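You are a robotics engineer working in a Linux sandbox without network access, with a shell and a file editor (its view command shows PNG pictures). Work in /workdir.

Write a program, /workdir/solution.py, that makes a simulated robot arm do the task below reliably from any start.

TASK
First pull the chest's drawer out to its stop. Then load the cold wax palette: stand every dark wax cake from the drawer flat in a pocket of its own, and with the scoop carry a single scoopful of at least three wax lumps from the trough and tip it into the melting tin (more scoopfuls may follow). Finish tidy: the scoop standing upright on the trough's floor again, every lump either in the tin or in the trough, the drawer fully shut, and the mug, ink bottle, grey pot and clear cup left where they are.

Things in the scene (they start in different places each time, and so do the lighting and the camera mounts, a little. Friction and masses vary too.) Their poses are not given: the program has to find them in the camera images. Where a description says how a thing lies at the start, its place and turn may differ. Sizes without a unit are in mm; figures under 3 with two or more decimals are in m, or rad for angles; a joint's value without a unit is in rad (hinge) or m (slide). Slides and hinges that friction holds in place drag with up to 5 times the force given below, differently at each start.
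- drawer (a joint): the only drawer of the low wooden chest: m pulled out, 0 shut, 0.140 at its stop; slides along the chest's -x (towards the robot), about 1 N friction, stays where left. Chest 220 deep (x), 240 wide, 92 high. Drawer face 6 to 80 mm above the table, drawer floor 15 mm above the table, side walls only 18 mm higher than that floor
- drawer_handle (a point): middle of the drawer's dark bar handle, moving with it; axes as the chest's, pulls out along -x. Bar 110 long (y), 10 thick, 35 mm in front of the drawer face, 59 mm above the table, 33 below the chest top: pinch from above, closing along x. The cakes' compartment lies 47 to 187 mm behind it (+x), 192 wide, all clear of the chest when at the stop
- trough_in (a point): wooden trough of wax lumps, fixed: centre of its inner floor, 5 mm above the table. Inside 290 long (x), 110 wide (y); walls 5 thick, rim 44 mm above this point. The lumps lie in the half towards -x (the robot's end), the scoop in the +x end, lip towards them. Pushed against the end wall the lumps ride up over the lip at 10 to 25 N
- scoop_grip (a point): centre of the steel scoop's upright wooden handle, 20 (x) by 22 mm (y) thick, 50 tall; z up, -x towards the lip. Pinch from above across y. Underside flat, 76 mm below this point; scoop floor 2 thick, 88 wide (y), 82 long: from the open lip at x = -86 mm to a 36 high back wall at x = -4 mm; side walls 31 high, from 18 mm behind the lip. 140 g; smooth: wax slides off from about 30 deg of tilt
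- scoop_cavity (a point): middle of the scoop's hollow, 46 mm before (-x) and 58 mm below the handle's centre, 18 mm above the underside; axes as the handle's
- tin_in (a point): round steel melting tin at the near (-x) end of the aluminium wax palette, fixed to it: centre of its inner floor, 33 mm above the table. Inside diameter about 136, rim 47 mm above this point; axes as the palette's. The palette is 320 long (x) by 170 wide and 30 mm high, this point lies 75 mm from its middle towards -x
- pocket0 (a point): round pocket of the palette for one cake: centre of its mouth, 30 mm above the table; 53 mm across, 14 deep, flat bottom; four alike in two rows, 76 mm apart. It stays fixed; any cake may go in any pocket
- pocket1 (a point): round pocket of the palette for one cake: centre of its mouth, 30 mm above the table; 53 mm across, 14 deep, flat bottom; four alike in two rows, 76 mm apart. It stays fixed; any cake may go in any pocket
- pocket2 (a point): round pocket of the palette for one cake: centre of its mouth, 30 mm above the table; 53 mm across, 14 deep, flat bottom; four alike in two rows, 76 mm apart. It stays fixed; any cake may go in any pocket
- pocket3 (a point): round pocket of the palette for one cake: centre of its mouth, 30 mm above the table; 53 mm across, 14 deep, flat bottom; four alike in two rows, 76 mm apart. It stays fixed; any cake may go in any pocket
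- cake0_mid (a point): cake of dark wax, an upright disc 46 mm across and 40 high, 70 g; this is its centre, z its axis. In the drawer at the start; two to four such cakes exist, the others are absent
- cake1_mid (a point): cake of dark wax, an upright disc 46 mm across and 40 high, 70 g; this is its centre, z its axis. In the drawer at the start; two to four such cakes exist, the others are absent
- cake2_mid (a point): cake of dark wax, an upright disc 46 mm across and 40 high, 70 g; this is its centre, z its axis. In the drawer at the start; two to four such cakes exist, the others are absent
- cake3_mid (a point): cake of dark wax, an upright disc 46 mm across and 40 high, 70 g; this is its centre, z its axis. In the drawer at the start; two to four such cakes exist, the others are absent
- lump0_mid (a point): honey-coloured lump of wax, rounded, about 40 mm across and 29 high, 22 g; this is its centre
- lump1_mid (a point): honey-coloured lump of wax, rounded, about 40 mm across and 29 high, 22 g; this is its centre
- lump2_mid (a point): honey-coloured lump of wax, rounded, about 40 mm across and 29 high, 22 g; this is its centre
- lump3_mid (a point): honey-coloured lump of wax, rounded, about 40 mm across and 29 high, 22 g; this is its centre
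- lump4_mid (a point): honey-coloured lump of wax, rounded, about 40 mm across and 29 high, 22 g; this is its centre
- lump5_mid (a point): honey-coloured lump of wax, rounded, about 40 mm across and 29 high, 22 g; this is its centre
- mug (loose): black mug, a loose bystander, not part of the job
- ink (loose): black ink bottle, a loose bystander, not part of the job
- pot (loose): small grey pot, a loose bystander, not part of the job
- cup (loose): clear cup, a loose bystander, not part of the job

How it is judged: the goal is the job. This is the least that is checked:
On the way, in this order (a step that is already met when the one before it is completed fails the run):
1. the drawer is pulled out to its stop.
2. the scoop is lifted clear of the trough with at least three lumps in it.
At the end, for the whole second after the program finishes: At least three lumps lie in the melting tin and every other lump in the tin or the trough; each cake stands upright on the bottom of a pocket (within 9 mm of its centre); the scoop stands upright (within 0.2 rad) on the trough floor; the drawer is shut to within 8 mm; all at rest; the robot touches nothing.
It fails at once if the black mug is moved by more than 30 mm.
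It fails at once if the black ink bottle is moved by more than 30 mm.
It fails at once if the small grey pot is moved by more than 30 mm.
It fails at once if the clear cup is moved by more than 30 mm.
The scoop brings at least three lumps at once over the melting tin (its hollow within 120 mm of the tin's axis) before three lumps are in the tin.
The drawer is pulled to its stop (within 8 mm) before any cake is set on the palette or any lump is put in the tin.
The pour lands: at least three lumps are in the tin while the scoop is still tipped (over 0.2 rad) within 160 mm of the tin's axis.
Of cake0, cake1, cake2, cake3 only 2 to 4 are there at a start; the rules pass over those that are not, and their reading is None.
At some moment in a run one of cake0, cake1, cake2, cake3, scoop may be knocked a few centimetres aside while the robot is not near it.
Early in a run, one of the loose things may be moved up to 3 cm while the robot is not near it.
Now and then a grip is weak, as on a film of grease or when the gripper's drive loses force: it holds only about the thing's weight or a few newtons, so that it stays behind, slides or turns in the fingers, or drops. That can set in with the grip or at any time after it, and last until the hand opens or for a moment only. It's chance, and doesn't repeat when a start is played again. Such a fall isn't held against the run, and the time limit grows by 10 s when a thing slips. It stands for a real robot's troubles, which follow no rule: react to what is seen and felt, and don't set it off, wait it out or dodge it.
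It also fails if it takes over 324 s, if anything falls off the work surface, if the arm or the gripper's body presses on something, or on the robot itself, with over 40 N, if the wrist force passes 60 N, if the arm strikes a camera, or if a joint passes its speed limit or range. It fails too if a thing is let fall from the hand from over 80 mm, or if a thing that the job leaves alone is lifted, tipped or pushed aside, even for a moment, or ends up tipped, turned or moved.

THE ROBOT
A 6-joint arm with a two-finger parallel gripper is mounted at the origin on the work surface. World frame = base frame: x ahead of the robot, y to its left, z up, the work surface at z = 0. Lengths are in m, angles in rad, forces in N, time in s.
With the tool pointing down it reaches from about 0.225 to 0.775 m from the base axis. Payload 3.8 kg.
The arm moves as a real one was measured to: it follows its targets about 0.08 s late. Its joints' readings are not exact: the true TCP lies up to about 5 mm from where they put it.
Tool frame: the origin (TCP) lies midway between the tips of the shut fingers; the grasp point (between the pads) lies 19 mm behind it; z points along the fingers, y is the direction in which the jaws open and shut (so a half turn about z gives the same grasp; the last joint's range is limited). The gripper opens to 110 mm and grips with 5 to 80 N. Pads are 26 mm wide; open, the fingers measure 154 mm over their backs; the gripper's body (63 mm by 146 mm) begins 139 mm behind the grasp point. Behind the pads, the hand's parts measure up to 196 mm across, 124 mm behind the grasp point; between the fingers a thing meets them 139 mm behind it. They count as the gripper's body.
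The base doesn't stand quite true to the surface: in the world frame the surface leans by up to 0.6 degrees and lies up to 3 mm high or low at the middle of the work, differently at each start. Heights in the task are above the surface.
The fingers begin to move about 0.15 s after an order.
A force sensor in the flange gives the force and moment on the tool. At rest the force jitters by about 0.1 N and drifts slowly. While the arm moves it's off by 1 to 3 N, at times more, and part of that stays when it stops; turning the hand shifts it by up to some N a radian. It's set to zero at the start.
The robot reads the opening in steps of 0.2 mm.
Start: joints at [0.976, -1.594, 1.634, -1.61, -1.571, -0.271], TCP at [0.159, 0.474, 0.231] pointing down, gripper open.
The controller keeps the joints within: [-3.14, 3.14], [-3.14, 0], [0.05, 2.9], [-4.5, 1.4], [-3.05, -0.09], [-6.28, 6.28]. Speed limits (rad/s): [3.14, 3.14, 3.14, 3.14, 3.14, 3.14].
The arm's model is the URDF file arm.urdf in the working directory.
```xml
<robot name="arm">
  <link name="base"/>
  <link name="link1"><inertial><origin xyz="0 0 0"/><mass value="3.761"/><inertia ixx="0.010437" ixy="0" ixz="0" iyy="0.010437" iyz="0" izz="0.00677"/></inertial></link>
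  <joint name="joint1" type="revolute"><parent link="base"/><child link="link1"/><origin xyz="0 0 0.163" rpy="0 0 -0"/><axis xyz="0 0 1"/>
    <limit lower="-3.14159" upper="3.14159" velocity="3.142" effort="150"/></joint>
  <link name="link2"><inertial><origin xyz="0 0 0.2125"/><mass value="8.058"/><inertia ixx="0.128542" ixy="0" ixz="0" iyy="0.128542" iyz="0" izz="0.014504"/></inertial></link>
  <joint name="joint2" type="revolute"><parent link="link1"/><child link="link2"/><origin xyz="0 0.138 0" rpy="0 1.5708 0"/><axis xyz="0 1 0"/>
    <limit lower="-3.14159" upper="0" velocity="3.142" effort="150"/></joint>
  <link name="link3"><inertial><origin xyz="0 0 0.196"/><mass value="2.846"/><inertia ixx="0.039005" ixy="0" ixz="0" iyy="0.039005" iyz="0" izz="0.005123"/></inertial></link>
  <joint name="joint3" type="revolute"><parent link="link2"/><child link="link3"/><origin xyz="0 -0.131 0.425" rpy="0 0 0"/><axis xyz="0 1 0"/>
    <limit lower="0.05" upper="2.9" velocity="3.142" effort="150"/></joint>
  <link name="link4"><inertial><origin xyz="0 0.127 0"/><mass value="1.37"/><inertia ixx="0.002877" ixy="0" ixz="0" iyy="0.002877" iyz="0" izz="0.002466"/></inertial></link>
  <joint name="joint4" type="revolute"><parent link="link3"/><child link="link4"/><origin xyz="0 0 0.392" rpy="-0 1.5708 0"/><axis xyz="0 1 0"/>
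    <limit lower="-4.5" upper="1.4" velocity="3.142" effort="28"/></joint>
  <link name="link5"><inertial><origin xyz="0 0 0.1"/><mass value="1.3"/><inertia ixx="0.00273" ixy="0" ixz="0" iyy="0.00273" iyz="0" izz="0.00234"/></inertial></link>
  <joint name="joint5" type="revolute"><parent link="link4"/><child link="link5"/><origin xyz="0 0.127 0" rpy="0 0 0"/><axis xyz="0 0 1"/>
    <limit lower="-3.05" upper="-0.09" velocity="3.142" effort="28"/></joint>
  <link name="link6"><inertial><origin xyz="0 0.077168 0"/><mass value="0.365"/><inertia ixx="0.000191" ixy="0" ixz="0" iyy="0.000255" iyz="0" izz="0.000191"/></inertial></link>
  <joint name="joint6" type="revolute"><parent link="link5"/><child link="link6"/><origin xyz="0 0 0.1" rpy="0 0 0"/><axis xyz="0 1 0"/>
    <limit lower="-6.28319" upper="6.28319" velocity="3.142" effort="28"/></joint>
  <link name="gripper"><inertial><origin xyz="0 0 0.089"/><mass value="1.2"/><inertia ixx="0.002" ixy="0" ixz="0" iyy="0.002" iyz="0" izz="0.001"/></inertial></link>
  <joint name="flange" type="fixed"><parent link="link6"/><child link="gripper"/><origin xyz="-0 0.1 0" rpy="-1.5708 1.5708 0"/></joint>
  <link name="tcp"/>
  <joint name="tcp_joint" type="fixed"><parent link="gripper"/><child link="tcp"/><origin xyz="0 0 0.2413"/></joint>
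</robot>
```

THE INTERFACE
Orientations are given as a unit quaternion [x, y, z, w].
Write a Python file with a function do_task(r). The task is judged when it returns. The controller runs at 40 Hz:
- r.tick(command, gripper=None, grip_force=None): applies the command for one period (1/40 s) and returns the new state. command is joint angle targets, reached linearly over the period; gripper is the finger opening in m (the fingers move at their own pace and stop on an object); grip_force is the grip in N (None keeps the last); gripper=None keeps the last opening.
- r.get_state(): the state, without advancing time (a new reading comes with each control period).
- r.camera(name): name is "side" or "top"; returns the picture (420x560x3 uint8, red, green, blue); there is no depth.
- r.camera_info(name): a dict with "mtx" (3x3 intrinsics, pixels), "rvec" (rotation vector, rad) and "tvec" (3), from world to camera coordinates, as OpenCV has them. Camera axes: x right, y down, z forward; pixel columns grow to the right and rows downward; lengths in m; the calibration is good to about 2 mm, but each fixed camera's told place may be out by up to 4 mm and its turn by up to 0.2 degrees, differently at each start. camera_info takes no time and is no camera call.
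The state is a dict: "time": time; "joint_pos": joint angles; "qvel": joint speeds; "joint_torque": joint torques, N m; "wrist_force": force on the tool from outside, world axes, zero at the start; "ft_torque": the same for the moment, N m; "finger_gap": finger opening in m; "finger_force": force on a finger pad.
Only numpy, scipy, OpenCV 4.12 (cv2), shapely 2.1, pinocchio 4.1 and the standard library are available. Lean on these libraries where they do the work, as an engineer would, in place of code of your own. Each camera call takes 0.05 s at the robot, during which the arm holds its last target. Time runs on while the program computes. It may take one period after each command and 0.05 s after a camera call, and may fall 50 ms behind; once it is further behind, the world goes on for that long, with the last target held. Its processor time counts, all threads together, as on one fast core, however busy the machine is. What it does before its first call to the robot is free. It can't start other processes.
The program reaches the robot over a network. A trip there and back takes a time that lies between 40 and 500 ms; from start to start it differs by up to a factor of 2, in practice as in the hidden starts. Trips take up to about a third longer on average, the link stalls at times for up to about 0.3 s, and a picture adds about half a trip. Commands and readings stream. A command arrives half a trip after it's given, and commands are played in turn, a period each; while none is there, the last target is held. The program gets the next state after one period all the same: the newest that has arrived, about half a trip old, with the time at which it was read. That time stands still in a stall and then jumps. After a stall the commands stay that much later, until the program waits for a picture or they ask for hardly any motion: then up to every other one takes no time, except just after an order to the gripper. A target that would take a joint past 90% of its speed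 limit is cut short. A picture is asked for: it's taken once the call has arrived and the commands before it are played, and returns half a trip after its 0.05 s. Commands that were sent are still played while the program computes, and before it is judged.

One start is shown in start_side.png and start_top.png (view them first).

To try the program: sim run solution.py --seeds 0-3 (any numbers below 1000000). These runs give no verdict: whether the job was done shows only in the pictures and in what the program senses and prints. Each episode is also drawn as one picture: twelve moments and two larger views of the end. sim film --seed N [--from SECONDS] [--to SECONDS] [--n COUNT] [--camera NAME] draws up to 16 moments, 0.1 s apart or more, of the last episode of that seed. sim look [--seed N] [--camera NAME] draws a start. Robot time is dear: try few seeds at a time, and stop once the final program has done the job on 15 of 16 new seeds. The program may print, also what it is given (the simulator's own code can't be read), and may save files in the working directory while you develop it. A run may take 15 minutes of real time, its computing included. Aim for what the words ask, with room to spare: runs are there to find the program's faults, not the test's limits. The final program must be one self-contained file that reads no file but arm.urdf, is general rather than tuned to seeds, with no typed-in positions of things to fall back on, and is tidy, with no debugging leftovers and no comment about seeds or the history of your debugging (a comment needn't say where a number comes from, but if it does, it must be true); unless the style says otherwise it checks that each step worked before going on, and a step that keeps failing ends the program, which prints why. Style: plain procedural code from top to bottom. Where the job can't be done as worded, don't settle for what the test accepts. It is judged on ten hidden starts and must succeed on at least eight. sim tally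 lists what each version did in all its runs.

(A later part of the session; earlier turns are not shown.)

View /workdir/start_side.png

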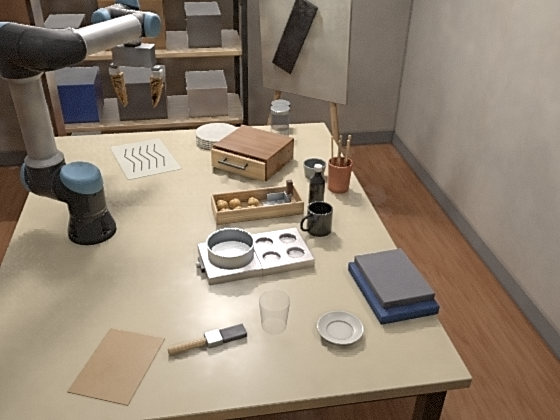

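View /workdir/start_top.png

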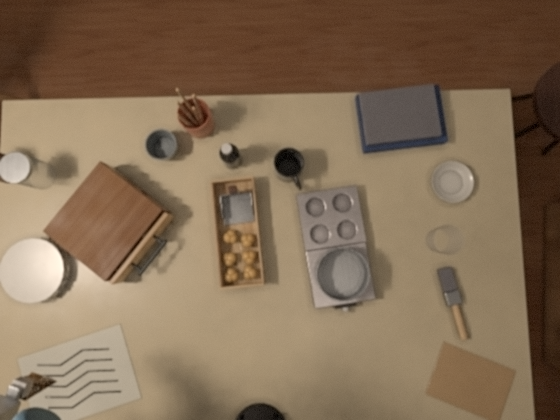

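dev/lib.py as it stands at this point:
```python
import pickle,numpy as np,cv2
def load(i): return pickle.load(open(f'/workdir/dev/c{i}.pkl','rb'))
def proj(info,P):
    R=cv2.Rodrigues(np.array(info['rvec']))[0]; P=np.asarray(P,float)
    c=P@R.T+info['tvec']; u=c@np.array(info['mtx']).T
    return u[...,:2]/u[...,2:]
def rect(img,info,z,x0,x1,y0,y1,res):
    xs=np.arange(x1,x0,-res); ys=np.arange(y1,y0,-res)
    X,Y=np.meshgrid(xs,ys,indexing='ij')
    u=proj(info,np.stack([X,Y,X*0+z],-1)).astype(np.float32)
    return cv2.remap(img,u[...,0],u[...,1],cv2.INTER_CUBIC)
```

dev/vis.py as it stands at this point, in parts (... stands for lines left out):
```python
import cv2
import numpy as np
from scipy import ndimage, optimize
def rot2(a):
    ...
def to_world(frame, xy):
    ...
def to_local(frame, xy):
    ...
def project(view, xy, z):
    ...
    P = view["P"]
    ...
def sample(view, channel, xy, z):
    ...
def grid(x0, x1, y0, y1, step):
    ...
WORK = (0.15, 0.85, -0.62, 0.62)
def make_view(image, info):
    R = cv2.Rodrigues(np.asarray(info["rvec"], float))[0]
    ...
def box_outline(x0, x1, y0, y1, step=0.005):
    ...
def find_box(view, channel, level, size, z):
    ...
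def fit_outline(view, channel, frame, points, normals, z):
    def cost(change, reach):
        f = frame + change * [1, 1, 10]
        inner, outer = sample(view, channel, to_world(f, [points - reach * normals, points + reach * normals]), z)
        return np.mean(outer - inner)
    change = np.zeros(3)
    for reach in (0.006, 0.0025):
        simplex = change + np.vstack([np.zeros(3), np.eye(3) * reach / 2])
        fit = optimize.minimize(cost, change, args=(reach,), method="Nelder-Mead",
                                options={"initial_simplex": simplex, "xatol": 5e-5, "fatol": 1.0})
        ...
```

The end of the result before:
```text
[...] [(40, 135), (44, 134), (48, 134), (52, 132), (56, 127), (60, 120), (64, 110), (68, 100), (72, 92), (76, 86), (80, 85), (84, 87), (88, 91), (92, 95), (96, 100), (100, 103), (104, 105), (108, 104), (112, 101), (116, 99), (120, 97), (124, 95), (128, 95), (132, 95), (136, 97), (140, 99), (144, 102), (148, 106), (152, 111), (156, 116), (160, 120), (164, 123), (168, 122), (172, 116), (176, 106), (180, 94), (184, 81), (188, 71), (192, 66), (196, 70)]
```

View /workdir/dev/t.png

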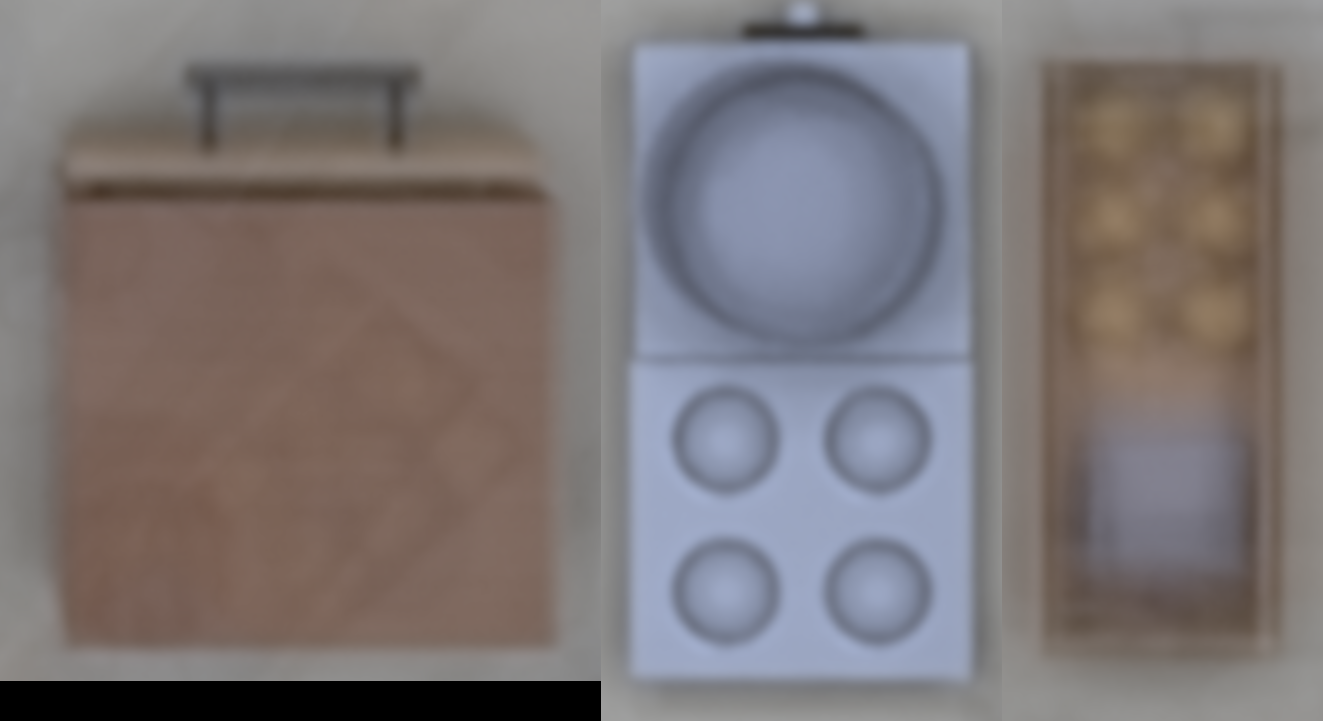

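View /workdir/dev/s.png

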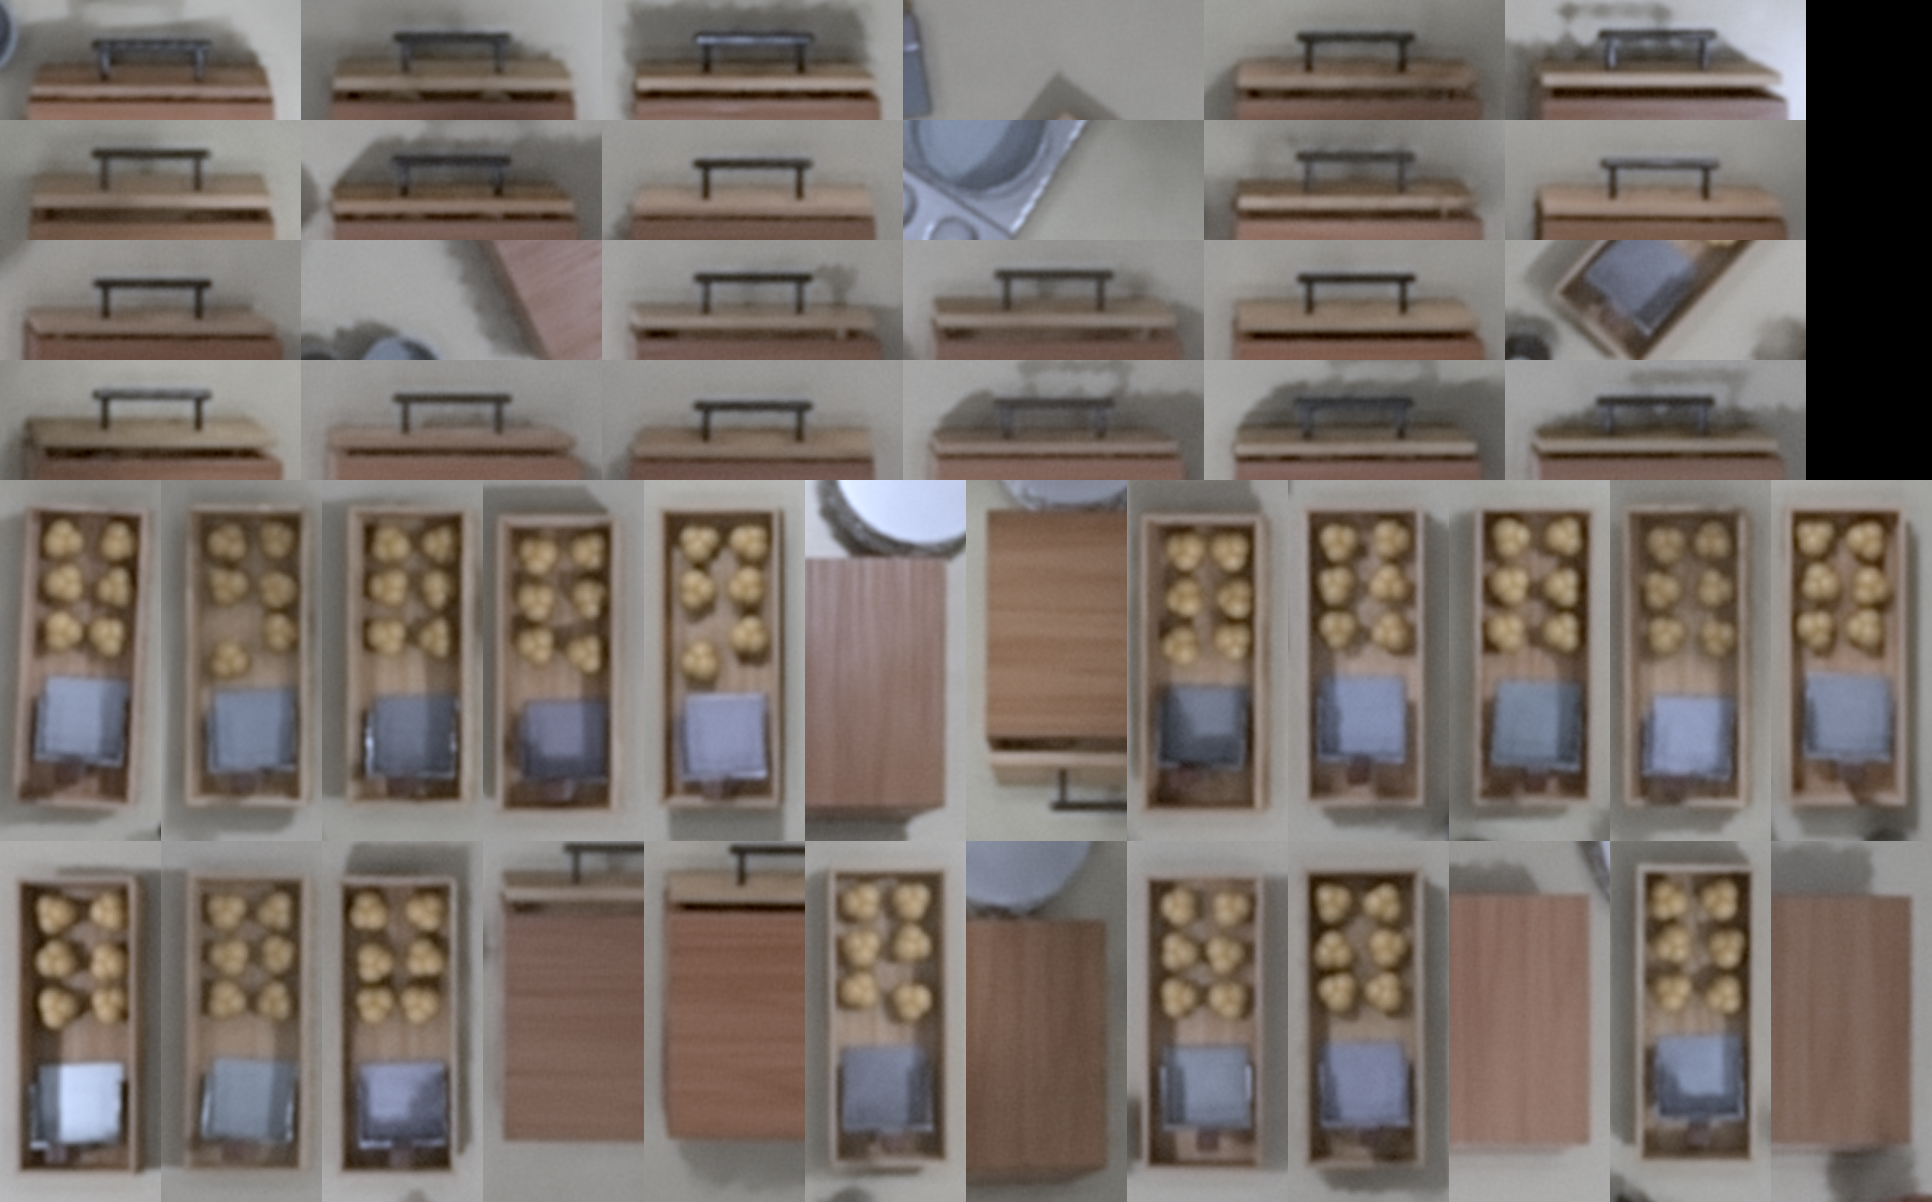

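```bash
cd /workdir; cat > dev/p1.py <<'E'
"""Load the wax palette: open the drawer, set the cakes in the pockets, scoop lumps into the tin, tidy up."""
import cv2
import numpy as np
import pinocchio as pin
from scipy import ndimage, optimize
from shapely import Point, affinity, box, unary_union

# ---------------------------------------------------------------- sizes (m), each in its thing's own axes
WORK_AREA = (0.15, 0.85, -0.62, 0.62)
CHEST_SIZE, CHEST_TOP = (0.220, 0.240), 0.092
BAR_SHUT_X, BAR_Z, DRAWER_TRAVEL, DRAWER_FLOOR = -0.157, 0.059, 0.140, 0.015
PALETTE_SIZE, PALETTE_TOP = (0.320, 0.170), 0.030
POCKETS = np.array([[0.116, 0.038], [0.116, -0.038], [0.040, 0.038], [0.040, -0.038]])
POCKET_RADIUS, POCKET_FLOOR = 0.0265, 0.016
TIN, TIN_RADIUS, TIN_FLOOR, TIN_RIM = np.array([-0.075, 0.0]), 0.068, 0.033, 0.080
TROUGH_SIZE, TROUGH_WALL, TROUGH_FLOOR, TROUGH_RIM = (0.290, 0.110), 0.005, 0.005, 0.049
SCOOP_LIP_X, SCOOP_BACK_X, SCOOP_HALF_WIDTH, SCOOP_GRIP_Z = -0.086, -0.004, 0.044, 0.076
CAKE_RADIUS, CAKE_HEIGHT = 0.023, 0.040
LUMP_RADIUS, LUMP_HEIGHT, LUMP_COUNT = 0.020, 0.029, 6


# ---------------------------------------------------------------- plane geometry; a frame is (x, y, yaw)
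def rot2(angle):
    return np.array([[np.cos(angle), -np.sin(angle)], [np.sin(angle), np.cos(angle)]])


def heading(angle):
    return np.array([np.cos(angle), np.sin(angle), 0.0])


def to_world(frame, xy):
    return np.asarray(xy) @ rot2(frame[2]).T + frame[:2]


def to_local(frame, xy):
    return (np.asarray(xy) - frame[:2]) @ rot2(frame[2])


def grid(x0, x1, y0, y1, step):
    axes = np.arange(x0, x1 + step / 2, step), np.arange(y0, y1 + step / 2, step)
    return np.stack(np.meshgrid(*axes, indexing="ij"), -1)


def nearest_turn(angle, near, period):
    """The angle that equals `angle` up to `period` and lies closest to `near`."""
    return near + (angle - near + period / 2) % period - period / 2


# ---------------------------------------------------------------- pictures
def project(view, xy, z):
    camera = view["projection"]
    h = np.asarray(xy) @ camera[:, :2].T + np.asarray(z)[..., None] * camera[:, 2] + camera[:, 3]
    return h[..., :2] / h[..., 2:]


def sample(view, channel, xy, z):
    uv = project(view, xy, z)
    return ndimage.map_coordinates(view[channel], [uv[..., 1], uv[..., 0]], order=1, mode="nearest")


def make_view(image, info):
    """Colour channels relative to the table's colour, which takes out the lighting."""
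    rotation, shift = cv2.Rodrigues(np.asarray(info["rvec"], float))[0], np.ravel(info["tvec"])
    view = {"projection": np.asarray(info["mtx"]) @ np.c_[rotation, shift], "eye": -rotation.T @ shift}
    uv = project(view, grid(*WORK_AREA, 0.02), 0.0).reshape(-1, 2).round().astype(int)
    uv = np.clip(uv, 0, [image.shape[1] - 1, image.shape[0] - 1])
    rgb = (image / np.median(image[uv[:, 1], uv[:, 0]], axis=0)).astype(np.float32)
    red, green, blue = cv2.split(rgb)
    light = (red + green + blue) / 3
    view.update(rgb=rgb, light=light, red=red - green, blue=blue - green,
                wood=(red - green) / (light + 0.1), metal=(blue - green) / (light + 0.1),
                honey=(1.6 * green - 0.6 * red - blue) / (light + 0.1))
    return view


def find_box(mask, cells, size):
    """The frame, and a score up to 1, of the rectangle that best covers a patch of a mask over `cells`."""
    step = cells[1, 0, 0] - cells[0, 0, 0]
    reach = (int(np.hypot(*size) / 2 / step) + 4) * step
    offsets = grid(-reach, reach, -reach, reach, step)
    best, frame = -1.0, None
    for yaw in np.arange(-np.pi / 2, np.pi / 2, 0.06):
        beyond = (np.abs(offsets @ rot2(yaw)) - np.array(size) / 2).max(-1)
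        inside, ring = beyond < 0, (beyond > 0.004) & (beyond < 0.02)
        kernel = (inside / inside.sum() - ring / ring.sum()).astype(np.float32)
        score = cv2.filter2D(mask.astype(np.float32), -1, kernel, borderType=cv2.BORDER_CONSTANT)
        at = np.unravel_index(score.argmax(), score.shape)
        if score[at] > best:
            best, frame = score[at], np.r_[cells[at], yaw]
    return frame, best


def outline(x0, x1, y0, y1):
    """Points along a rectangle's sides and their outward normals."""
    xs, ys = np.arange(x0 + 0.005, x1 - 0.004, 0.004), np.arange(y0 + 0.005, y1 - 0.004, 0.004)
    rows = [(x, y, 0, n) for y, n in ((y0, -1), (y1, 1)) for x in xs]
    rows += [(x, y, n, 0) for x, n in ((x0, -1), (x1, 1)) for y in ys]
    return np.array(rows)[:, :2], np.array(rows)[:, 2:]


def centred_outline(size):
    return outline(-size[0] / 2, size[0] / 2, -size[1] / 2, size[1] / 2)


def fit_edges(view, frame, edges):
    """Refine a frame so that each (channel, points, normals, z, weight) edge falls most steeply outwards."""
    def cost(change, reach):
        total = 0.0
        for channel, points, normals, z, weight in edges:
            pair = to_world(frame + change * [1, 1, 10], [points - reach * normals, points + reach * normals])
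            inner, outer = sample(view, channel, pair, z)
            total += weight * np.mean(outer - inner)
        return total

    change = np.zeros(3)
    for reach in (0.006, 0.0025):
        simplex = change + np.vstack([np.zeros(3), np.eye(3) * reach / 2])
        change = optimize.minimize(cost, change, args=(reach,), method="Nelder-Mead",
                                   options={"initial_simplex": simplex, "xatol": 5e-5, "fatol": 1.0}).x
    return frame + change * [1, 1, 10]


def drawer_opening(view, chest):
    """How far the drawer is out, and how clearly its dark steel bar shows there."""
    cells = grid(BAR_SHUT_X - DRAWER_TRAVEL - 0.02, BAR_SHUT_X + 0.02, -0.052, 0.052, 0.0005)[:, ::8]
    xy = to_world(chest, cells)
    steel = 3 * sample(view, "metal", xy, BAR_Z) - np.log(sample(view, "light", xy, BAR_Z) + 0.05)
    profile = ndimage.gaussian_filter1d(steel.mean(1), 3)
    ridge = profile[16:-16] - (profile[:-32] + profile[32:]) / 2
    ridge[sample(view, "wood", xy, BAR_Z).mean(1)[16:-16] > 0.12] = 0
    return BAR_SHUT_X - cells[16 + ridge.argmax(), 0, 0], ridge.max()


def find_chest(view):
    cells = grid(*WORK_AREA, 0.005)
    rough, score = find_box(sample(view, "wood", cells, CHEST_TOP) > 0.07, cells, (0.24, 0.24))
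    if score < 0.5:
        raise RuntimeError("the chest is not in view")
    points, normals = centred_outline(CHEST_SIZE)
    not_front = normals[:, 0] >= 0
    edges = [("red", points[not_front], normals[not_front], CHEST_TOP, 1.0)]
    turns = [rough[2] + k * np.pi / 2 for k in range(-1, 3)]
    fits = [fit_edges(view, np.r_[rough[:2] + 0.008 * heading(yaw)[:2], yaw], edges)
            for yaw in turns if heading(yaw)[:2] @ rough[:2] > 0]
    return max(fits, key=lambda frame: drawer_opening(view, frame)[1])


def find_palette(view):
    cells = grid(*WORK_AREA, 0.005)
    rough, score = find_box(sample(view, "metal", cells, PALETTE_TOP) > 0.08, cells, PALETTE_SIZE)
    if score < 0.6:
        raise RuntimeError("the palette is not in view")
    return fit_edges(view, rough, [("blue", *centred_outline(PALETTE_SIZE), PALETTE_TOP, 1.0)])


def find_trough(view, chest):
    cells = grid(*WORK_AREA, 0.005)
    outer = np.array(TROUGH_SIZE) + 2 * TROUGH_WALL
    not_table = (sample(view, "wood", cells, TROUGH_RIM) > 0.07)
    off_chest = np.abs(to_local(chest, cells)).max(-1) > 0.16
    rough, score = find_box(not_table & off_chest, cells, outer)
    if score < 0.4:
        raise RuntimeError("the trough is not in view")
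    points, normals = centred_outline(outer)
    faces_camera = ((to_local(rough, view["eye"][:2]) - points) * normals).sum(1) > 0
    silhouette = ("wood", points, normals, np.where(faces_camera, 0.0, TROUGH_RIM), 2.0)
    return fit_edges(view, rough, [silhouette, ("light", *centred_outline(TROUGH_SIZE), TROUGH_RIM, -1.0)])


def find_scoop(view, trough):
    """The frame of the scoop's handle if the scoop stands in the trough, else None."""
    cells = grid(-0.145, 0.145, -0.052, 0.052, 0.002)
    steel = sample(view, "metal", to_world(trough, cells), TROUGH_FLOOR + 0.015) > 0.03
    cover = ndimage.uniform_filter(steel.astype(float), (41, 43), mode="constant")
    at = np.unravel_index(cover.argmax(), cover.shape)
    if cover[at] < 0.6:
        return None
    rough = np.r_[to_world(trough, cells[at] - [(SCOOP_LIP_X + SCOOP_BACK_X) / 2, 0]), trough[2]]
    points, normals = outline(SCOOP_LIP_X, SCOOP_BACK_X, -SCOOP_HALF_WIDTH, SCOOP_HALF_WIDTH)
    heights = np.select([normals[:, 0] > 0, points[:, 0] > SCOOP_LIP_X + 0.018], [0.036, 0.031], 0.002)
    return fit_edges(view, rough, [("metal", points, normals, TROUGH_FLOOR + heights, 1.0)])
E
cat > dev/t1.py <<'E'
import sys,time;sys.path.insert(0,'dev')
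from lib import *
from p1 import *
np.set_printoptions(precision=4,suppress=True,linewidth=200)
A=[];B=[];H=[]
for i in range(24):
    d=load(i); t=time.time(); v=make_view(np.mean(d['top'],0),d['top_info'])
    c=find_chest(v); p=find_palette(v); tr=find_trough(v,c); s=find_scoop(v,tr); o=drawer_opening(v,c)
    print(i,c,p,tr,to_local(tr,s[:2]),round(s[2]-tr[2],3),np.array(o),round(time.time()-t,2))
    def pl(f,ext,z,ch='rgb'):
        uv=project(v,to_world(f,grid(*ext,0.001)),z).astype(np.float32)
        return np.clip(cv2.remap(v[ch],uv[...,0],uv[...,1],cv2.INTER_CUBIC)*(150 if ch=='rgb' else 600),0,255).astype(np.uint8)
    a=pl(c,(-.2,-.08,-.16,.16),0.059); k=int((BAR_SHUT_X-o[0]+.2)*1000+.5); a[k,80:240:4]=(255,0,0); A.append(a)
    b=pl(tr,(-.17,.17,-.08,.08),0.049)
    for x,y in centred_outline((.295,.115))[0]: b[int(x*1000+170.5),int(y*1000+80.5)]=(0,255,0)
    pts,n=outline(-.086,-.004,-.044,.044); z=np.select([n[:,0]>0,pts[:,0]>-.068],[.041,.036],.007)
    w=to_world(s,pts); e=v['eye']; w=e[:2]+(w-e[:2])*((e[2]-.049)/(e[2]-z))[:,None]
    for x,y in to_local(tr,w): b[int(x*1000+170.5),int(y*1000+80.5)]=(255,0,0)
    B.append(b); H.append(np.repeat(pl(tr,(-.17,.03,-.08,.08),0.049,'honey')[...,None],3,-1))
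s=np.vstack([np.hstack(A[j*6:j*6+6]) for j in range(4)]); s2=np.vstack([np.hstack(X[j*12:j*12+12]) for X in (B,H) for j in range(2)])
cv2.imwrite('dev/s.png',np.vstack([np.pad(s,((0,0),(0,s2.shape[1]-s.shape[1]),(0,0))),s2])[...,::-1])
E
python3 dev/t1.py
```

View /workdir/dev/s.png

```text
0 [0.5694 0.3646 1.4349] [ 0.5826 -0.0183  0.0596] [ 0.5457 -0.2758 -0.1397] [0.1124 0.0009] -0.015 [-0.001   0.2513] 0.4
1 [0.4921 0.3597 1.4653] [ 0.5593 -0.0475 -0.0323] [ 0.4721 -0.2651  0.0137] [0.122  0.0025] 0.027 [0.005  0.3803] 0.37
2 [0.4983 0.3213 1.1733] [ 0.5229 -0.0813 -0.1291] [ 0.46   -0.284  -0.0953] [ 0.1266 -0.0005] -0.022 [0.0095 0.2563] 0.37
3 [0.5511 0.3365 1.1311] [ 0.5653 -0.0476 -0.0965] [ 0.4766 -0.2626  0.0023] [0.1187 0.002 ] 0.006 [0.004 0.299] 0.37
4 [0.5141 0.3045 1.1813] [ 0.5064 -0.079  -0.0944] [ 0.4921 -0.29   -0.0117] [0.1291 0.0025] 0.042 [0.005  0.3546] 0.36
5 [0.5411 0.3714 0.7548] [ 0.3931 -0.3636 -0.1341] [ 0.5147  0.0064 -0.0751] [ 0.1203 -0.0009] -0.012 [0.0085 0.3542] 0.36
6 [0.4873 0.3874 1.5761] [ 0.4816 -0.2307 -0.0431] [0.5801 0.0235 0.1004] [0.1196 0.0035] 0.05 [0.009  0.3675] 0.37
7 [0.5703 0.3303 0.9011] [ 0.502  -0.1124  0.0964] [ 0.4839 -0.3795 -0.0651] [ 0.1071 -0.0004] 0.011 [0.003  0.3983] 0.37
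8 [0.5537 0.3396 1.4669] [ 0.4174 -0.2921 -0.0316] [ 0.5938 -0.117  -0.0689] [ 0.1123 -0.0038] -0.013 [-0.001   0.4223] 0.38
9 [0.5055 0.3045 0.9726] [ 0.4903 -0.2876  0.1092] [ 0.6021 -0.0774 -0.128 ] [ 0.1191 -0.    ] -0.053 [0.0045 0.3249] 0.38
10 [0.5935 0.3432 0.9973] [ 0.5871 -0.0514  0.0902] [ 0.4562 -0.3079 -0.0471] [ 0.1266 -0.0009] -0.042 [0.0065 0.2958] 0.38
11 [0.5917 0.359  0.8331] [ 0.4116 -0.2757 -0.0984] [0.5729 0.0123 0.0053] [0.1105 0.0005] -0.04 [-0.0015  0.3248] 0.37
12 [0.5592 0.3916 0.7291] [ 0.598   0.0212 -0.1024] [ 0.4647 -0.3726  0.0043] [0.1226 0.0022] 0.044 [-0.001   0.4459] 0.38
13 [0.5272 0.3131 0.7287] [ 0.5958 -0.0654 -0.1423] [ 0.5097 -0.2865  0.0888] [ 0.1223 -0.0026] -0.062 [0.003  0.2213] 0.38
14 [0.5083 0.3008 0.9969] [ 0.401  -0.336   0.0686] [ 0.5191 -0.1413 -0.1207] [0.1235 0.0048] 0.021 [0.005  0.4239] 0.38
15 [0.6298 0.3635 0.8197] [ 0.5582 -0.2032 -0.0463] [ 0.5974 -0.0002  0.0952] [ 0.1072 -0.0014] 0.004 [0.008  0.3313] 0.38
16 [0.5672 0.3658 0.9689] [ 0.544  -0.032   0.1035] [ 0.5318 -0.2182  0.0543] [0.1236 0.004 ] 0.035 [0.0045 0.4367] 0.38
17 [0.5871 0.3952 0.797 ] [ 0.5377 -0.19    0.0218] [0.5764 0.0553 0.0242] [ 0.1218 -0.0003] 0.018 [0.0095 0.3251] 0.39
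18 [0.59   0.4183 0.7354] [ 0.4454 -0.3717  0.0289] [0.5602 0.0369 0.0636] [0.1172 0.0055] -0.006 [0.0075 0.3671] 0.39
19 [0.5423 0.3007 0.7172] [ 0.4386 -0.3625  0.0142] [ 0.5658 -0.0958 -0.0085] [0.1135 0.0033] 0.014 [0.0045 0.3326] 0.39
20 [0.5828 0.3798 1.5144] [ 0.4694 -0.2958  0.1412] [ 0.5476  0.0134 -0.0659] [0.1155 0.0036] 0.027 [-0.003   0.4529] 0.38
21 [0.4982 0.3261 0.9979] [ 0.4655 -0.3064 -0.1086] [ 0.56   -0.0324  0.047 ] [ 0.1228 -0.0003] -0.028 [-0.0005  0.2759] 0.38
22 [0.4857 0.3109 1.1847] [ 0.4391 -0.3574  0.0906] [ 0.5719 -0.1204 -0.1304] [0.1096 0.0041] 0.025 [0.0005 0.3421] 0.39
23 [0.6525 0.2793 0.5452] [ 0.5102 -0.1005 -0.0833] [ 0.4743 -0.3722 -0.0465] [0.1217 0.0003] -0.03 [0.0015 0.3934] 0.39
```

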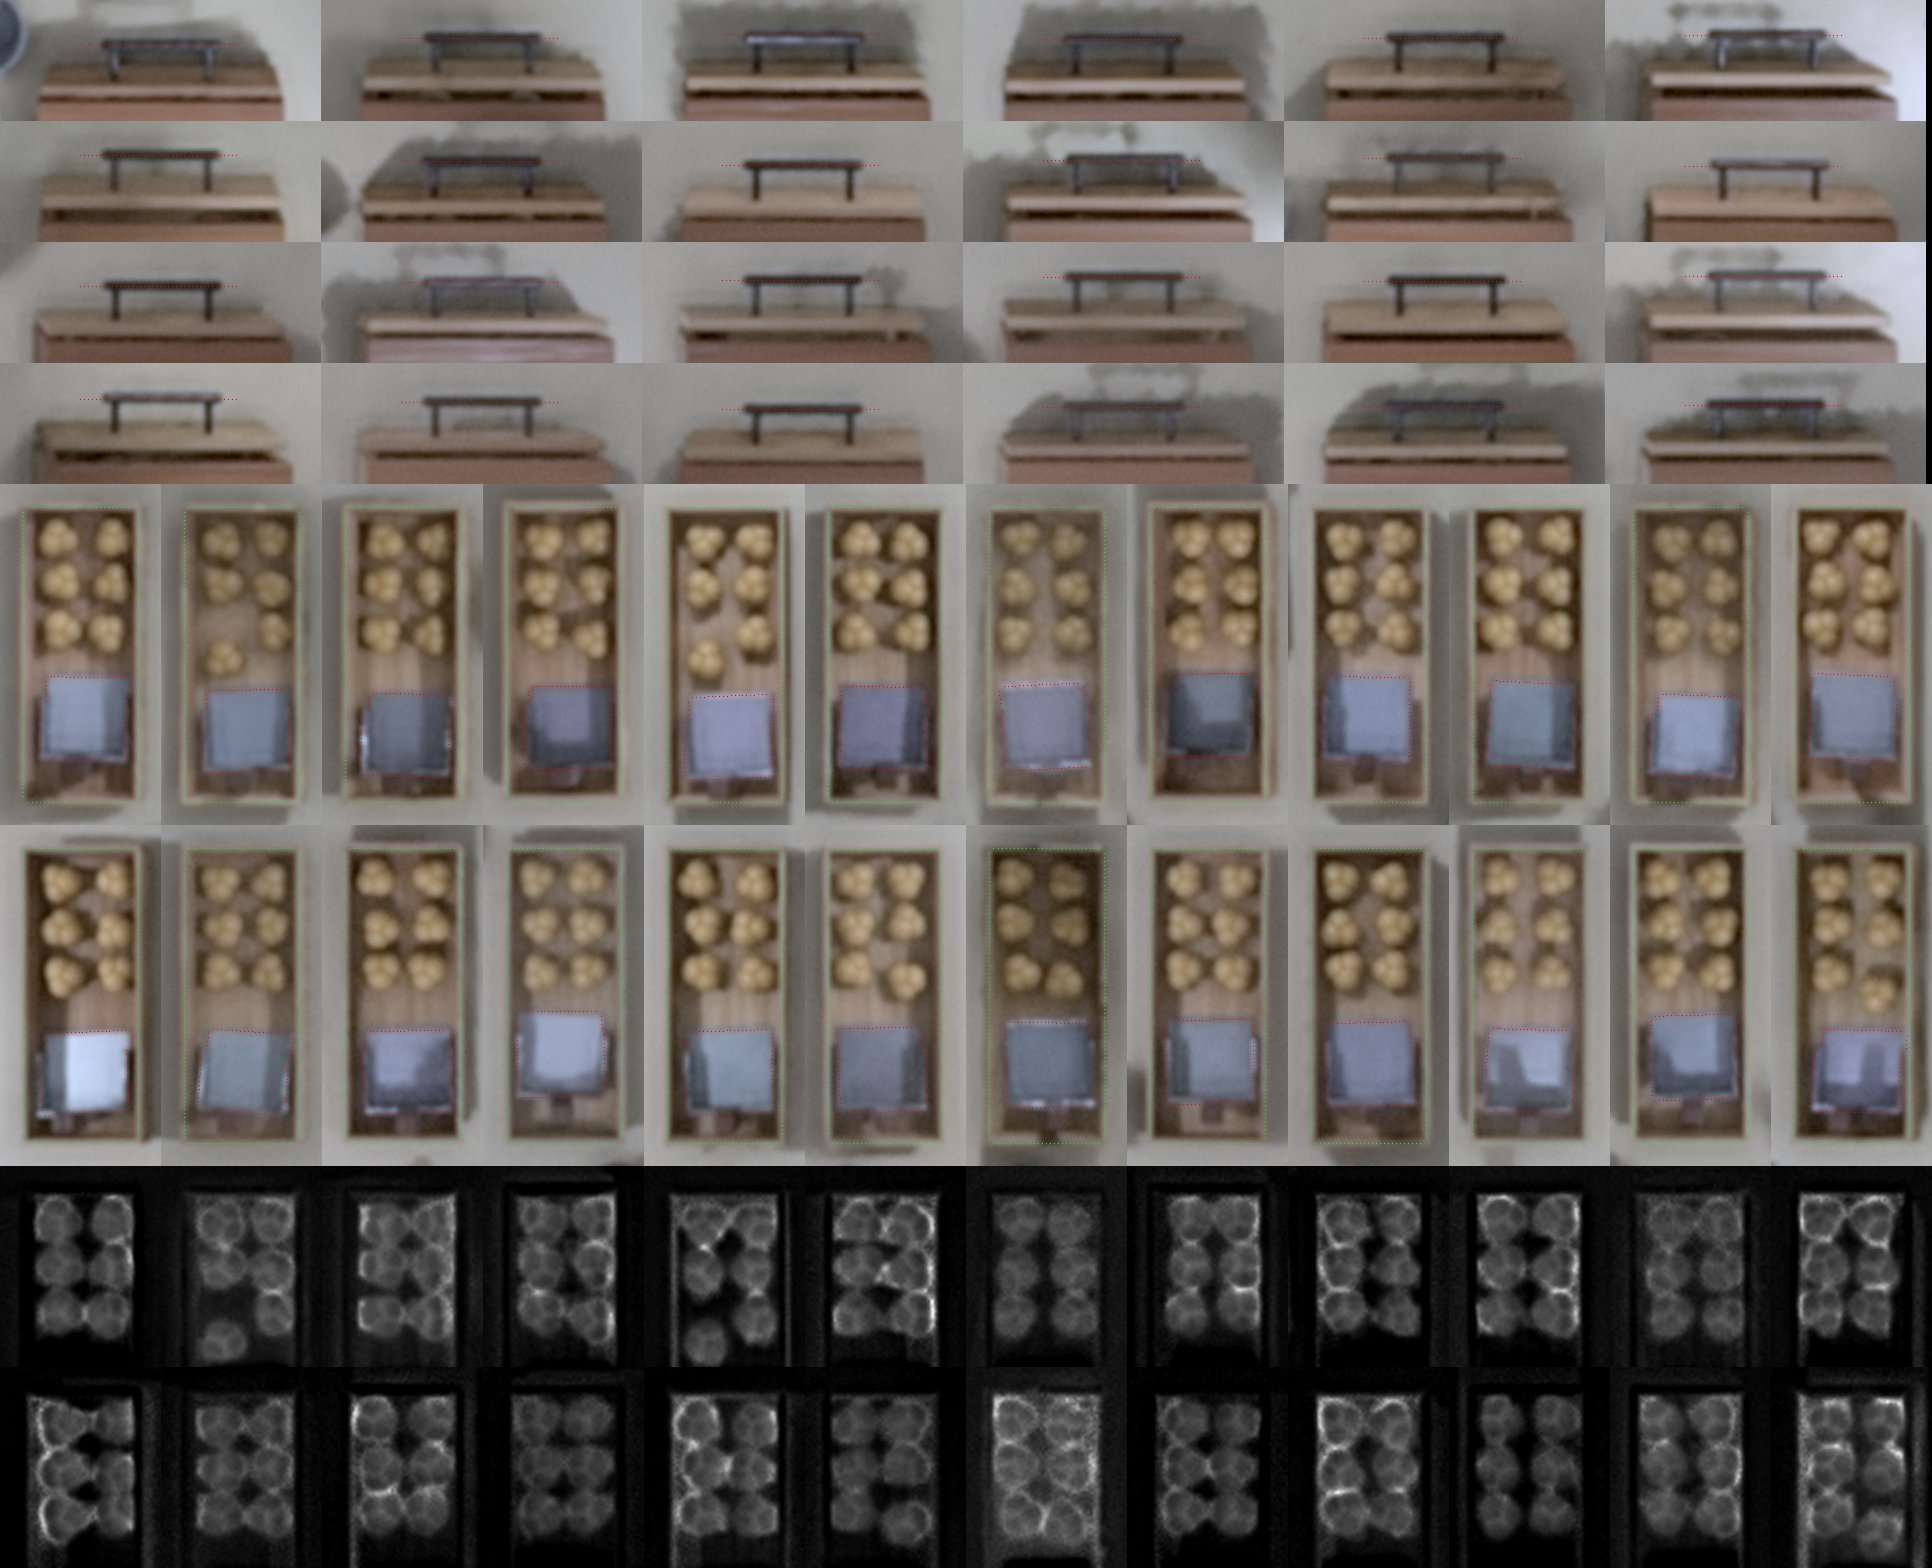

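```bash
cd /workdir; cat > dev/p2.py <<'E'


# ---------------------------------------------------------------- the arm
# A pose is (x, y, z, yaw, pitch) of the TCP. The jaws close across the yaw direction; a positive pitch leans
# the hand's body towards it.
DT = 1 / 40
MODEL = pin.buildModelFromUrdf("arm.urdf")
DATA, TCP = MODEL.createData(), MODEL.getFrameId("tcp")
TRAVEL_Z = 0.17
PARK = np.array([0.27, 0.0, 0.20, 0.0, 0.0])
FAST, GENTLE, CREEP = 0.30, 0.10, 0.011
arm = {}


def hand_axes(pose):
    return pin.rpy.rpyToMatrix(0.0, pose[4], pose[3])


def forward(q):
    pin.framesForwardKinematics(MODEL, DATA, q)
    return DATA.oMf[TCP].translation.copy(), DATA.oMf[TCP].rotation * [-1, 1, -1]


def inverse(pose, q):
    axes = hand_axes(pose)
    for _ in range(20):
        point, rotation = forward(q)
        error = np.r_[pose[:3] - point, pin.log3(axes @ rotation.T)]
        if np.abs(error).max() < 1e-6:
            if np.all(q > MODEL.lowerPositionLimit + 0.03) and np.all(q < MODEL.upperPositionLimit - 0.03):
                return q
            break
        q = q + np.linalg.solve(pin.computeFrameJacobian(MODEL, DATA, q, TCP, pin.LOCAL_WORLD_ALIGNED), error)
    raise RuntimeError(f"the arm cannot reach {np.round(pose, 3)}")


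def start_arm(r):
    state = r.get_state()
    q = np.array(state["joint_pos"])
    point, axes = forward(q)
    arm.update(q=q, pose=np.r_[point, np.arctan2(axes[1, 0], axes[0, 0]), 0.0], state=state, opening=state["finger_gap"])


def tick(r, q=None, **gripper):
    if q is not None:
        arm["q"] = q
    arm["state"] = r.tick(arm["q"], **gripper)
    return arm["state"]


def felt_point():
    return forward(np.array(arm["state"]["joint_pos"]))[0]


def rest_force(r, ticks=5):
    """Wait until the readings have caught up with the commands, then average the wrist force."""
    for _ in range(60):
        state = tick(r)
        if np.linalg.norm(felt_point() - arm["pose"][:3]) < 0.0012 and np.abs(state["qvel"]).max() < 0.01:
            break
    return np.mean([tick(r)["wrist_force"] for _ in range(ticks)], axis=0)


def move(r, goal, speed=FAST, pivot=(0, 0, 0), turn_rate=1.2):
    """Move smoothly to a pose; the point `pivot` (hand axes, from the TCP) goes in a straight line."""
    start, goal = arm["pose"], np.array(goal, float)
    ends = [np.r_[pose[:3] + hand_axes(pose) @ pivot, pose[3:]] for pose in (start, goal)]
    distance, turn = np.linalg.norm(goal[:3] - start[:3]), np.abs(goal[3:] - start[3:]).max()
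    knots = np.linspace(0, 1, int(max(distance / 0.01, turn / 0.03)) + 2)
    path = [arm["q"]]
    for share in knots[1:]:
        pose = ends[0] + share * (ends[1] - ends[0])
        pose[:3] -= hand_axes(pose) @ pivot
        path.append(inverse(pose, path[-1]))
    path = np.array(path)
    joint_travel = np.abs(np.diff(path, axis=0)).max() * (len(knots) - 1)
    duration = max(distance / speed, turn / turn_rate, joint_travel / 1.2, np.sqrt(distance / speed) * 0.8, 0.15)
    for u in np.linspace(0, 1, int(duration / DT) + 2)[1:]:
        share = u ** 3 * (10 - 15 * u + 6 * u * u)
        tick(r, np.array([np.interp(share, knots, joint) for joint in path.T]))
    arm["pose"] = goal


def move_by(r, offset, speed=GENTLE):
    move(r, arm["pose"] + np.r_[offset, 0, 0], speed)


def rise(r, z=TRAVEL_Z, speed=FAST):
    if arm["pose"][2] < z:
        move_by(r, [0, 0, z - arm["pose"][2]], speed)


def go_over(r, point, yaw, pitch=0.0, speed=FAST):
    """Go to a point by way of the travel height."""
    rise(r, speed=speed)
    move(r, [*point[:2], max(point[2], TRAVEL_Z), yaw, pitch], speed)
    move(r, [*point, yaw, pitch], speed)


def step_to(r, point):
    arm["pose"] = np.r_[point, arm["pose"][3:]]
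    return tick(r, inverse(arm["pose"], arm["q"]))


def feel(r, direction, distance, threshold=4.0):
    """Creep along a direction. On contact, back off to where it began and return that point; else return None.

    The target is never let run far ahead of the newest reading, which bounds the force when the link stalls.
    """
    direction, start = np.array(direction, float), arm["pose"][:3].copy()
    zero, gone = rest_force(r), 0.0
    while True:
        lead = (arm["pose"][:3] - felt_point()) @ direction
        if gone >= distance:
            if np.linalg.norm(rest_force(r, 2) - zero) < threshold:
                return None
        elif lead < 0.002:
            gone = min(gone + CREEP * DT, distance)
        if np.linalg.norm(step_to(r, start + gone * direction)["wrist_force"] - zero) > threshold:
            contact = start + ((felt_point() - start) @ direction - 0.0003) * direction
            for point in np.linspace(arm["pose"][:3], contact, 4)[1:]:
                step_to(r, point)
            return contact


def slide(r, direction, distance, speed, limit, zero, press=0.0):
    """Push along a level direction, yielding across it and pressing down with `press`; True if stopped by `limit`."""
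    start, gone, aside = arm["pose"][:3].copy(), 0.0, np.zeros(3)
    last_time = arm["state"]["time"]
    while gone < distance:
        force = arm["state"]["wrist_force"] - zero
        against = -force @ direction
        if against > limit:
            return True
        if arm["state"]["time"] > last_time:
            across = force + against * direction - [0, 0, press]
            aside += np.clip(across * 1.2e-4, -0.003, 0.003) * DT
        last_time = arm["state"]["time"]
        if (arm["pose"][:3] - felt_point()) @ direction < speed * 0.22 + 0.0005:
            gone += speed * DT
        step_to(r, start + gone * direction + aside)
    return False


def set_jaws(r, opening, force=None, speed=0.3):
    """Move the fingers and wait until they stand still; returns the gap."""
    begin = arm["state"]["finger_gap"]
    for target in np.linspace(begin, opening, int(abs(opening - begin) / speed / DT) + 2)[1:]:
        tick(r, gripper=target, grip_force=force)
    gaps = {}
    for _ in range(80):
        state = tick(r)
        gaps[state["time"]] = state["finger_gap"]
        there = abs(state["finger_gap"] - opening) < 0.0012
        stalled = len(gaps) > 14 and np.ptp(list(gaps.values())[-5:]) < 0.0003
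        if there or stalled:
            break
    return state["finger_gap"]


def look(r):
    rise(r)
    move(r, PARK)
    rest_force(r, 1)
    return take_view(r)


def take_view(r, name="top"):
    return make_view(np.mean([r.camera(name) for _ in range(2)], axis=0), r.camera_info(name))


# ---------------------------------------------------------------- from camera to arm coordinates
# The offset between where the camera sees a point and where the arm feels it is fitted to the touches made so
# far, as a constant plus a small slope over the table.
touches = []


def offset_terms(point):
    terms = np.array([1.0, point[0] - 0.5, point[1]])
    return np.vstack([np.kron(np.eye(3)[axis], terms * [0.006, slope, slope]) for axis, slope in enumerate((0.003, 0.003, 0.007))])


def note_touch(seen, felt, direction):
    touches.append((np.array(direction) @ offset_terms(seen), np.array(direction) @ (felt - seen)))


def to_arm(xy, z):
    point = np.r_[xy, z]
    if not touches:
        return point
    rows, offsets = map(np.array, zip(*touches))
    weights = np.linalg.solve(rows.T @ rows + 0.0005 ** 2 * np.eye(9), rows.T @ offsets)
    return point + offset_terms(point) @ weights


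DOWN, UP = np.array([0.0, 0.0, -1.0]), np.array([0.0, 0.0, 1.0])


def touch_top(r, xy, z, yaw, margin):
    """Measure the height of a level face with the shut fingers."""
    tick(r, gripper=0.0, grip_force=40)
    go_over(r, to_arm(xy, z + margin), yaw)
    contact = feel(r, DOWN, 2 * margin)
    if contact is None:
        raise RuntimeError("felt nothing where the camera shows a surface")
    note_touch(np.r_[xy, z], contact, UP)


def touch_pocket(r, palette):
    """Find a pocket's centre with the shut fingers, from its floor and four touches on its wall."""
    xy = to_world(palette, POCKETS[2])
    touch_top(r, xy, POCKET_FLOOR, palette[2], 0.014)
    centre = to_arm(xy, PALETTE_TOP - 0.008)
    for direction, free in ((heading(palette[2]), 0.002), (heading(palette[2] + np.pi / 2), 0.006)):
        move(r, [*centre, palette[2], 0])
        move_by(r, free * direction)
        first = feel(r, direction, 0.03)
        if first is None:
            raise RuntimeError("could not feel the pocket's wall")
        move_by(r, -2 * (free + 0.005) * direction)
        second = feel(r, -direction, 0.03)
        if second is None:
            raise RuntimeError("could not feel the pocket's wall")
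        centre = (first + second) / 2
        print("span", np.linalg.norm(first - second))
        note_touch(np.r_[xy, centre[2]], centre, direction)
    move(r, [*centre, palette[2], 0])
    print("palette offset", to_arm(xy, 0) - np.r_[xy, 0], arm["state"]["time"])


# ---------------------------------------------------------------- the drawer
def bar_place(chest, opening):
    return to_world(chest, [BAR_SHUT_X - opening, 0.0])


def shift_drawer(r, chest, opening, goal):
    """Pinch the bar and slide the drawer against its end at `goal`; returns where the bar was let go, or None."""
    inward, yaw = heading(chest[2]), nearest_turn(chest[2] + np.pi / 2, 0.0, np.pi)
    tick(r, gripper=0.028)
    go_over(r, to_arm(bar_place(chest, opening + 0.001), BAR_Z + 0.010), yaw)
    feel(r, DOWN, 0.019, 6.0)
    zero = rest_force(r)
    if not 0.006 < set_jaws(r, 0.0, 25, speed=0.06) < 0.016:
        set_jaws(r, 0.028)
        return None
    direction = inward * np.sign(opening - goal)
    distance = abs(goal - opening)
    print("bar", arm["state"]["finger_gap"], rest_force(r) - zero)
    stopped = slide(r, direction, distance - 0.018, 0.045, 22, zero) or slide(r, direction, 0.034, CREEP, 13, zero)
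    print("stop", stopped, rest_force(r) - zero)
    for _ in range(8):
        if (zero - rest_force(r, 2)) @ direction < 3:
            break
        move_by(r, -0.0006 * direction)
    bar = felt_point()
    set_jaws(r, 0.026, speed=0.06)
    move_by(r, 0.03 * UP)
    return bar if stopped else None
E
cat > dev/p3.py <<'E'

def do_task(r):
    start_arm(r)
    view = take_view(r)
    chest, palette = find_chest(view), find_palette(view)
    trough = find_trough(view, chest)
    opening = drawer_opening(view, chest)[0]
    touch_top(r, to_world(chest, [-0.08, 0]), CHEST_TOP, nearest_turn(chest[2] + np.pi / 2, 0.0, np.pi), 0.014)
    touch_pocket(r, palette)
    bar = shift_drawer(r, chest, opening, DRAWER_TRAVEL)
    view = look(r); take_view(r,'side')
    o = drawer_opening(view, chest)
    print(opening, o, 'bar residual', (bar - to_arm(bar_place(chest, o[0]), BAR_Z)) @ heading(chest[2]), arm["state"]["time"])
    bar = shift_drawer(r, chest, o[0], 0)
    view = look(r)
    o = drawer_opening(view, chest)
    print(o, 'bar residual', (bar - to_arm(bar_place(chest, o[0]), BAR_Z)) @ heading(chest[2]), arm["state"]["time"])
E
cat > dev/wrap.py <<'E'

_task = do_task
def do_task(r):
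    import pickle, glob, sys, os
    np.set_printoptions(precision=4, suppress=True, linewidth=200)
    class W:
        def tick(s, q, **k):
            st = r.tick(q, **k); f = sys._getframe(1); names = []
            while f and len(names) < 5: names.append(f.f_code.co_name); f = f.f_back
            log.append((np.array(q), st, '<'.join(names[1:]))); return st
        def get_state(s): return r.get_state()
        def camera_info(s, n): return r.camera_info(n)
        def camera(s, n):
            im = r.camera(n); ims.append((n, r.get_state()['time'], im, arm['pose'].copy())); return im
    log, ims = [], []
    key = '%08d' % (int(abs(r.camera_info('top')['tvec'][0]) * 1e12) % 10**8)
    print('KEY', key)
    try: _task(W())
    finally:
        pickle.dump(dict(log=log, ims=ims, top=r.camera_info('top'), side=r.camera_info('side'), touches=touches), open(f'dev/log_{key}.pkl', 'wb'))
E
cat > dev/run.sh <<'E'
#!/bin/bash
# usage: run.sh program seeds
cd /workdir; cat $1 dev/wrap.py > dev/w.py
sim run dev/w.py --seeds $2 | tee dev/out.txt | grep -v KEY
awk '/^seed [0-9]+:/{s=$2; sub(":","",s)} /KEY/{print s,$2}' dev/out.txt | while read s k; do [ -f dev/log_$k.pkl ] && mv dev/log_$k.pkl dev/L$s.pkl; done
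E
chmod +x dev/run.sh; cat dev/p1.py dev/p2.py dev/p3.py > dev/a.py; time dev/run.sh dev/a.py 0-1
```

```text
seed 0: stopped at 44.16 s: the program stopped with an error, or used up its computing time (44.16 s, 0.38 s of it while the program computed)
  peaks (forces smoothed over 0.04 s; joint_speed as a share of its limit): {'wrist_N': 25.1, 'joint_speed': 0.47}
  printed:
    Traceback (most recent call last):
      File "/workdir/dev/w.py", line 474, in do_task
        try: _task(W())
             ~~~~~^^^^^
      File "/workdir/dev/w.py", line 456, in do_task
        print(o, 'bar residual', (bar - to_arm(bar_place(chest, o[0]), BAR_Z)) @ heading(chest[2]), arm["state"]["time"])
                                  ~~~~^~~~~~~~~~~~~~~~~~~~~~~~~~~~~~~~~~~~~~~
    TypeError: unsupported operand type(s) for -: 'NoneType' and 'float'
    span 0.028113025257553916
    span 0.0388637166700933
    palette offset [-0.0035 -0.0006  0.0067] 16.1833
    bar 0.007968 [-0.1609 -1.4393  0.3576]
    stop True [ 5.0041 20.1034 -2.5222]
    -0.0010000000000000842 (np.float64(0.14050000000000004), np.float32(0.29843247)) bar residual 0.0005977446165303996 37.5833
seed 1: ran (61.28 s, 0.44 s of it while the program computed)
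  peaks (forces smoothed over 0.04 s; joint_speed as a share of its limit): {'wrist_N': 23.87, 'joint_speed': 0.47}
  printed:
    span 0.027381130623775538
    span 0.03913166875266475
    palette offset [ 0.0038 -0.0051  0.0032] 16.7083
    bar 0.007968 [-0.6608 -3.1307  0.3984]
    stop True [ 3.7344 21.2316 -0.8942]
    0.004999999999999921 (np.float64(0.13550000000000004), np.float32(0.36784825)) bar residual -0.0019451534427205504 37.6583
    bar 0.007968 [-0.3814 -3.0261 -0.4998]
    stop True [ -5.2403 -22.0943   6.6478]
    (np.float64(-0.004500000000000087), np.float32(0.36819005)) bar residual -0.001980026528674955 59.5833
seed 0 drawn, picture: /workdir/pics/film_28_0.png
seed 1 drawn, picture: /workdir/pics/film_28_1.png
2 run

real	0m50.539s
user	0m0.042s
sys	0m0.021s
```

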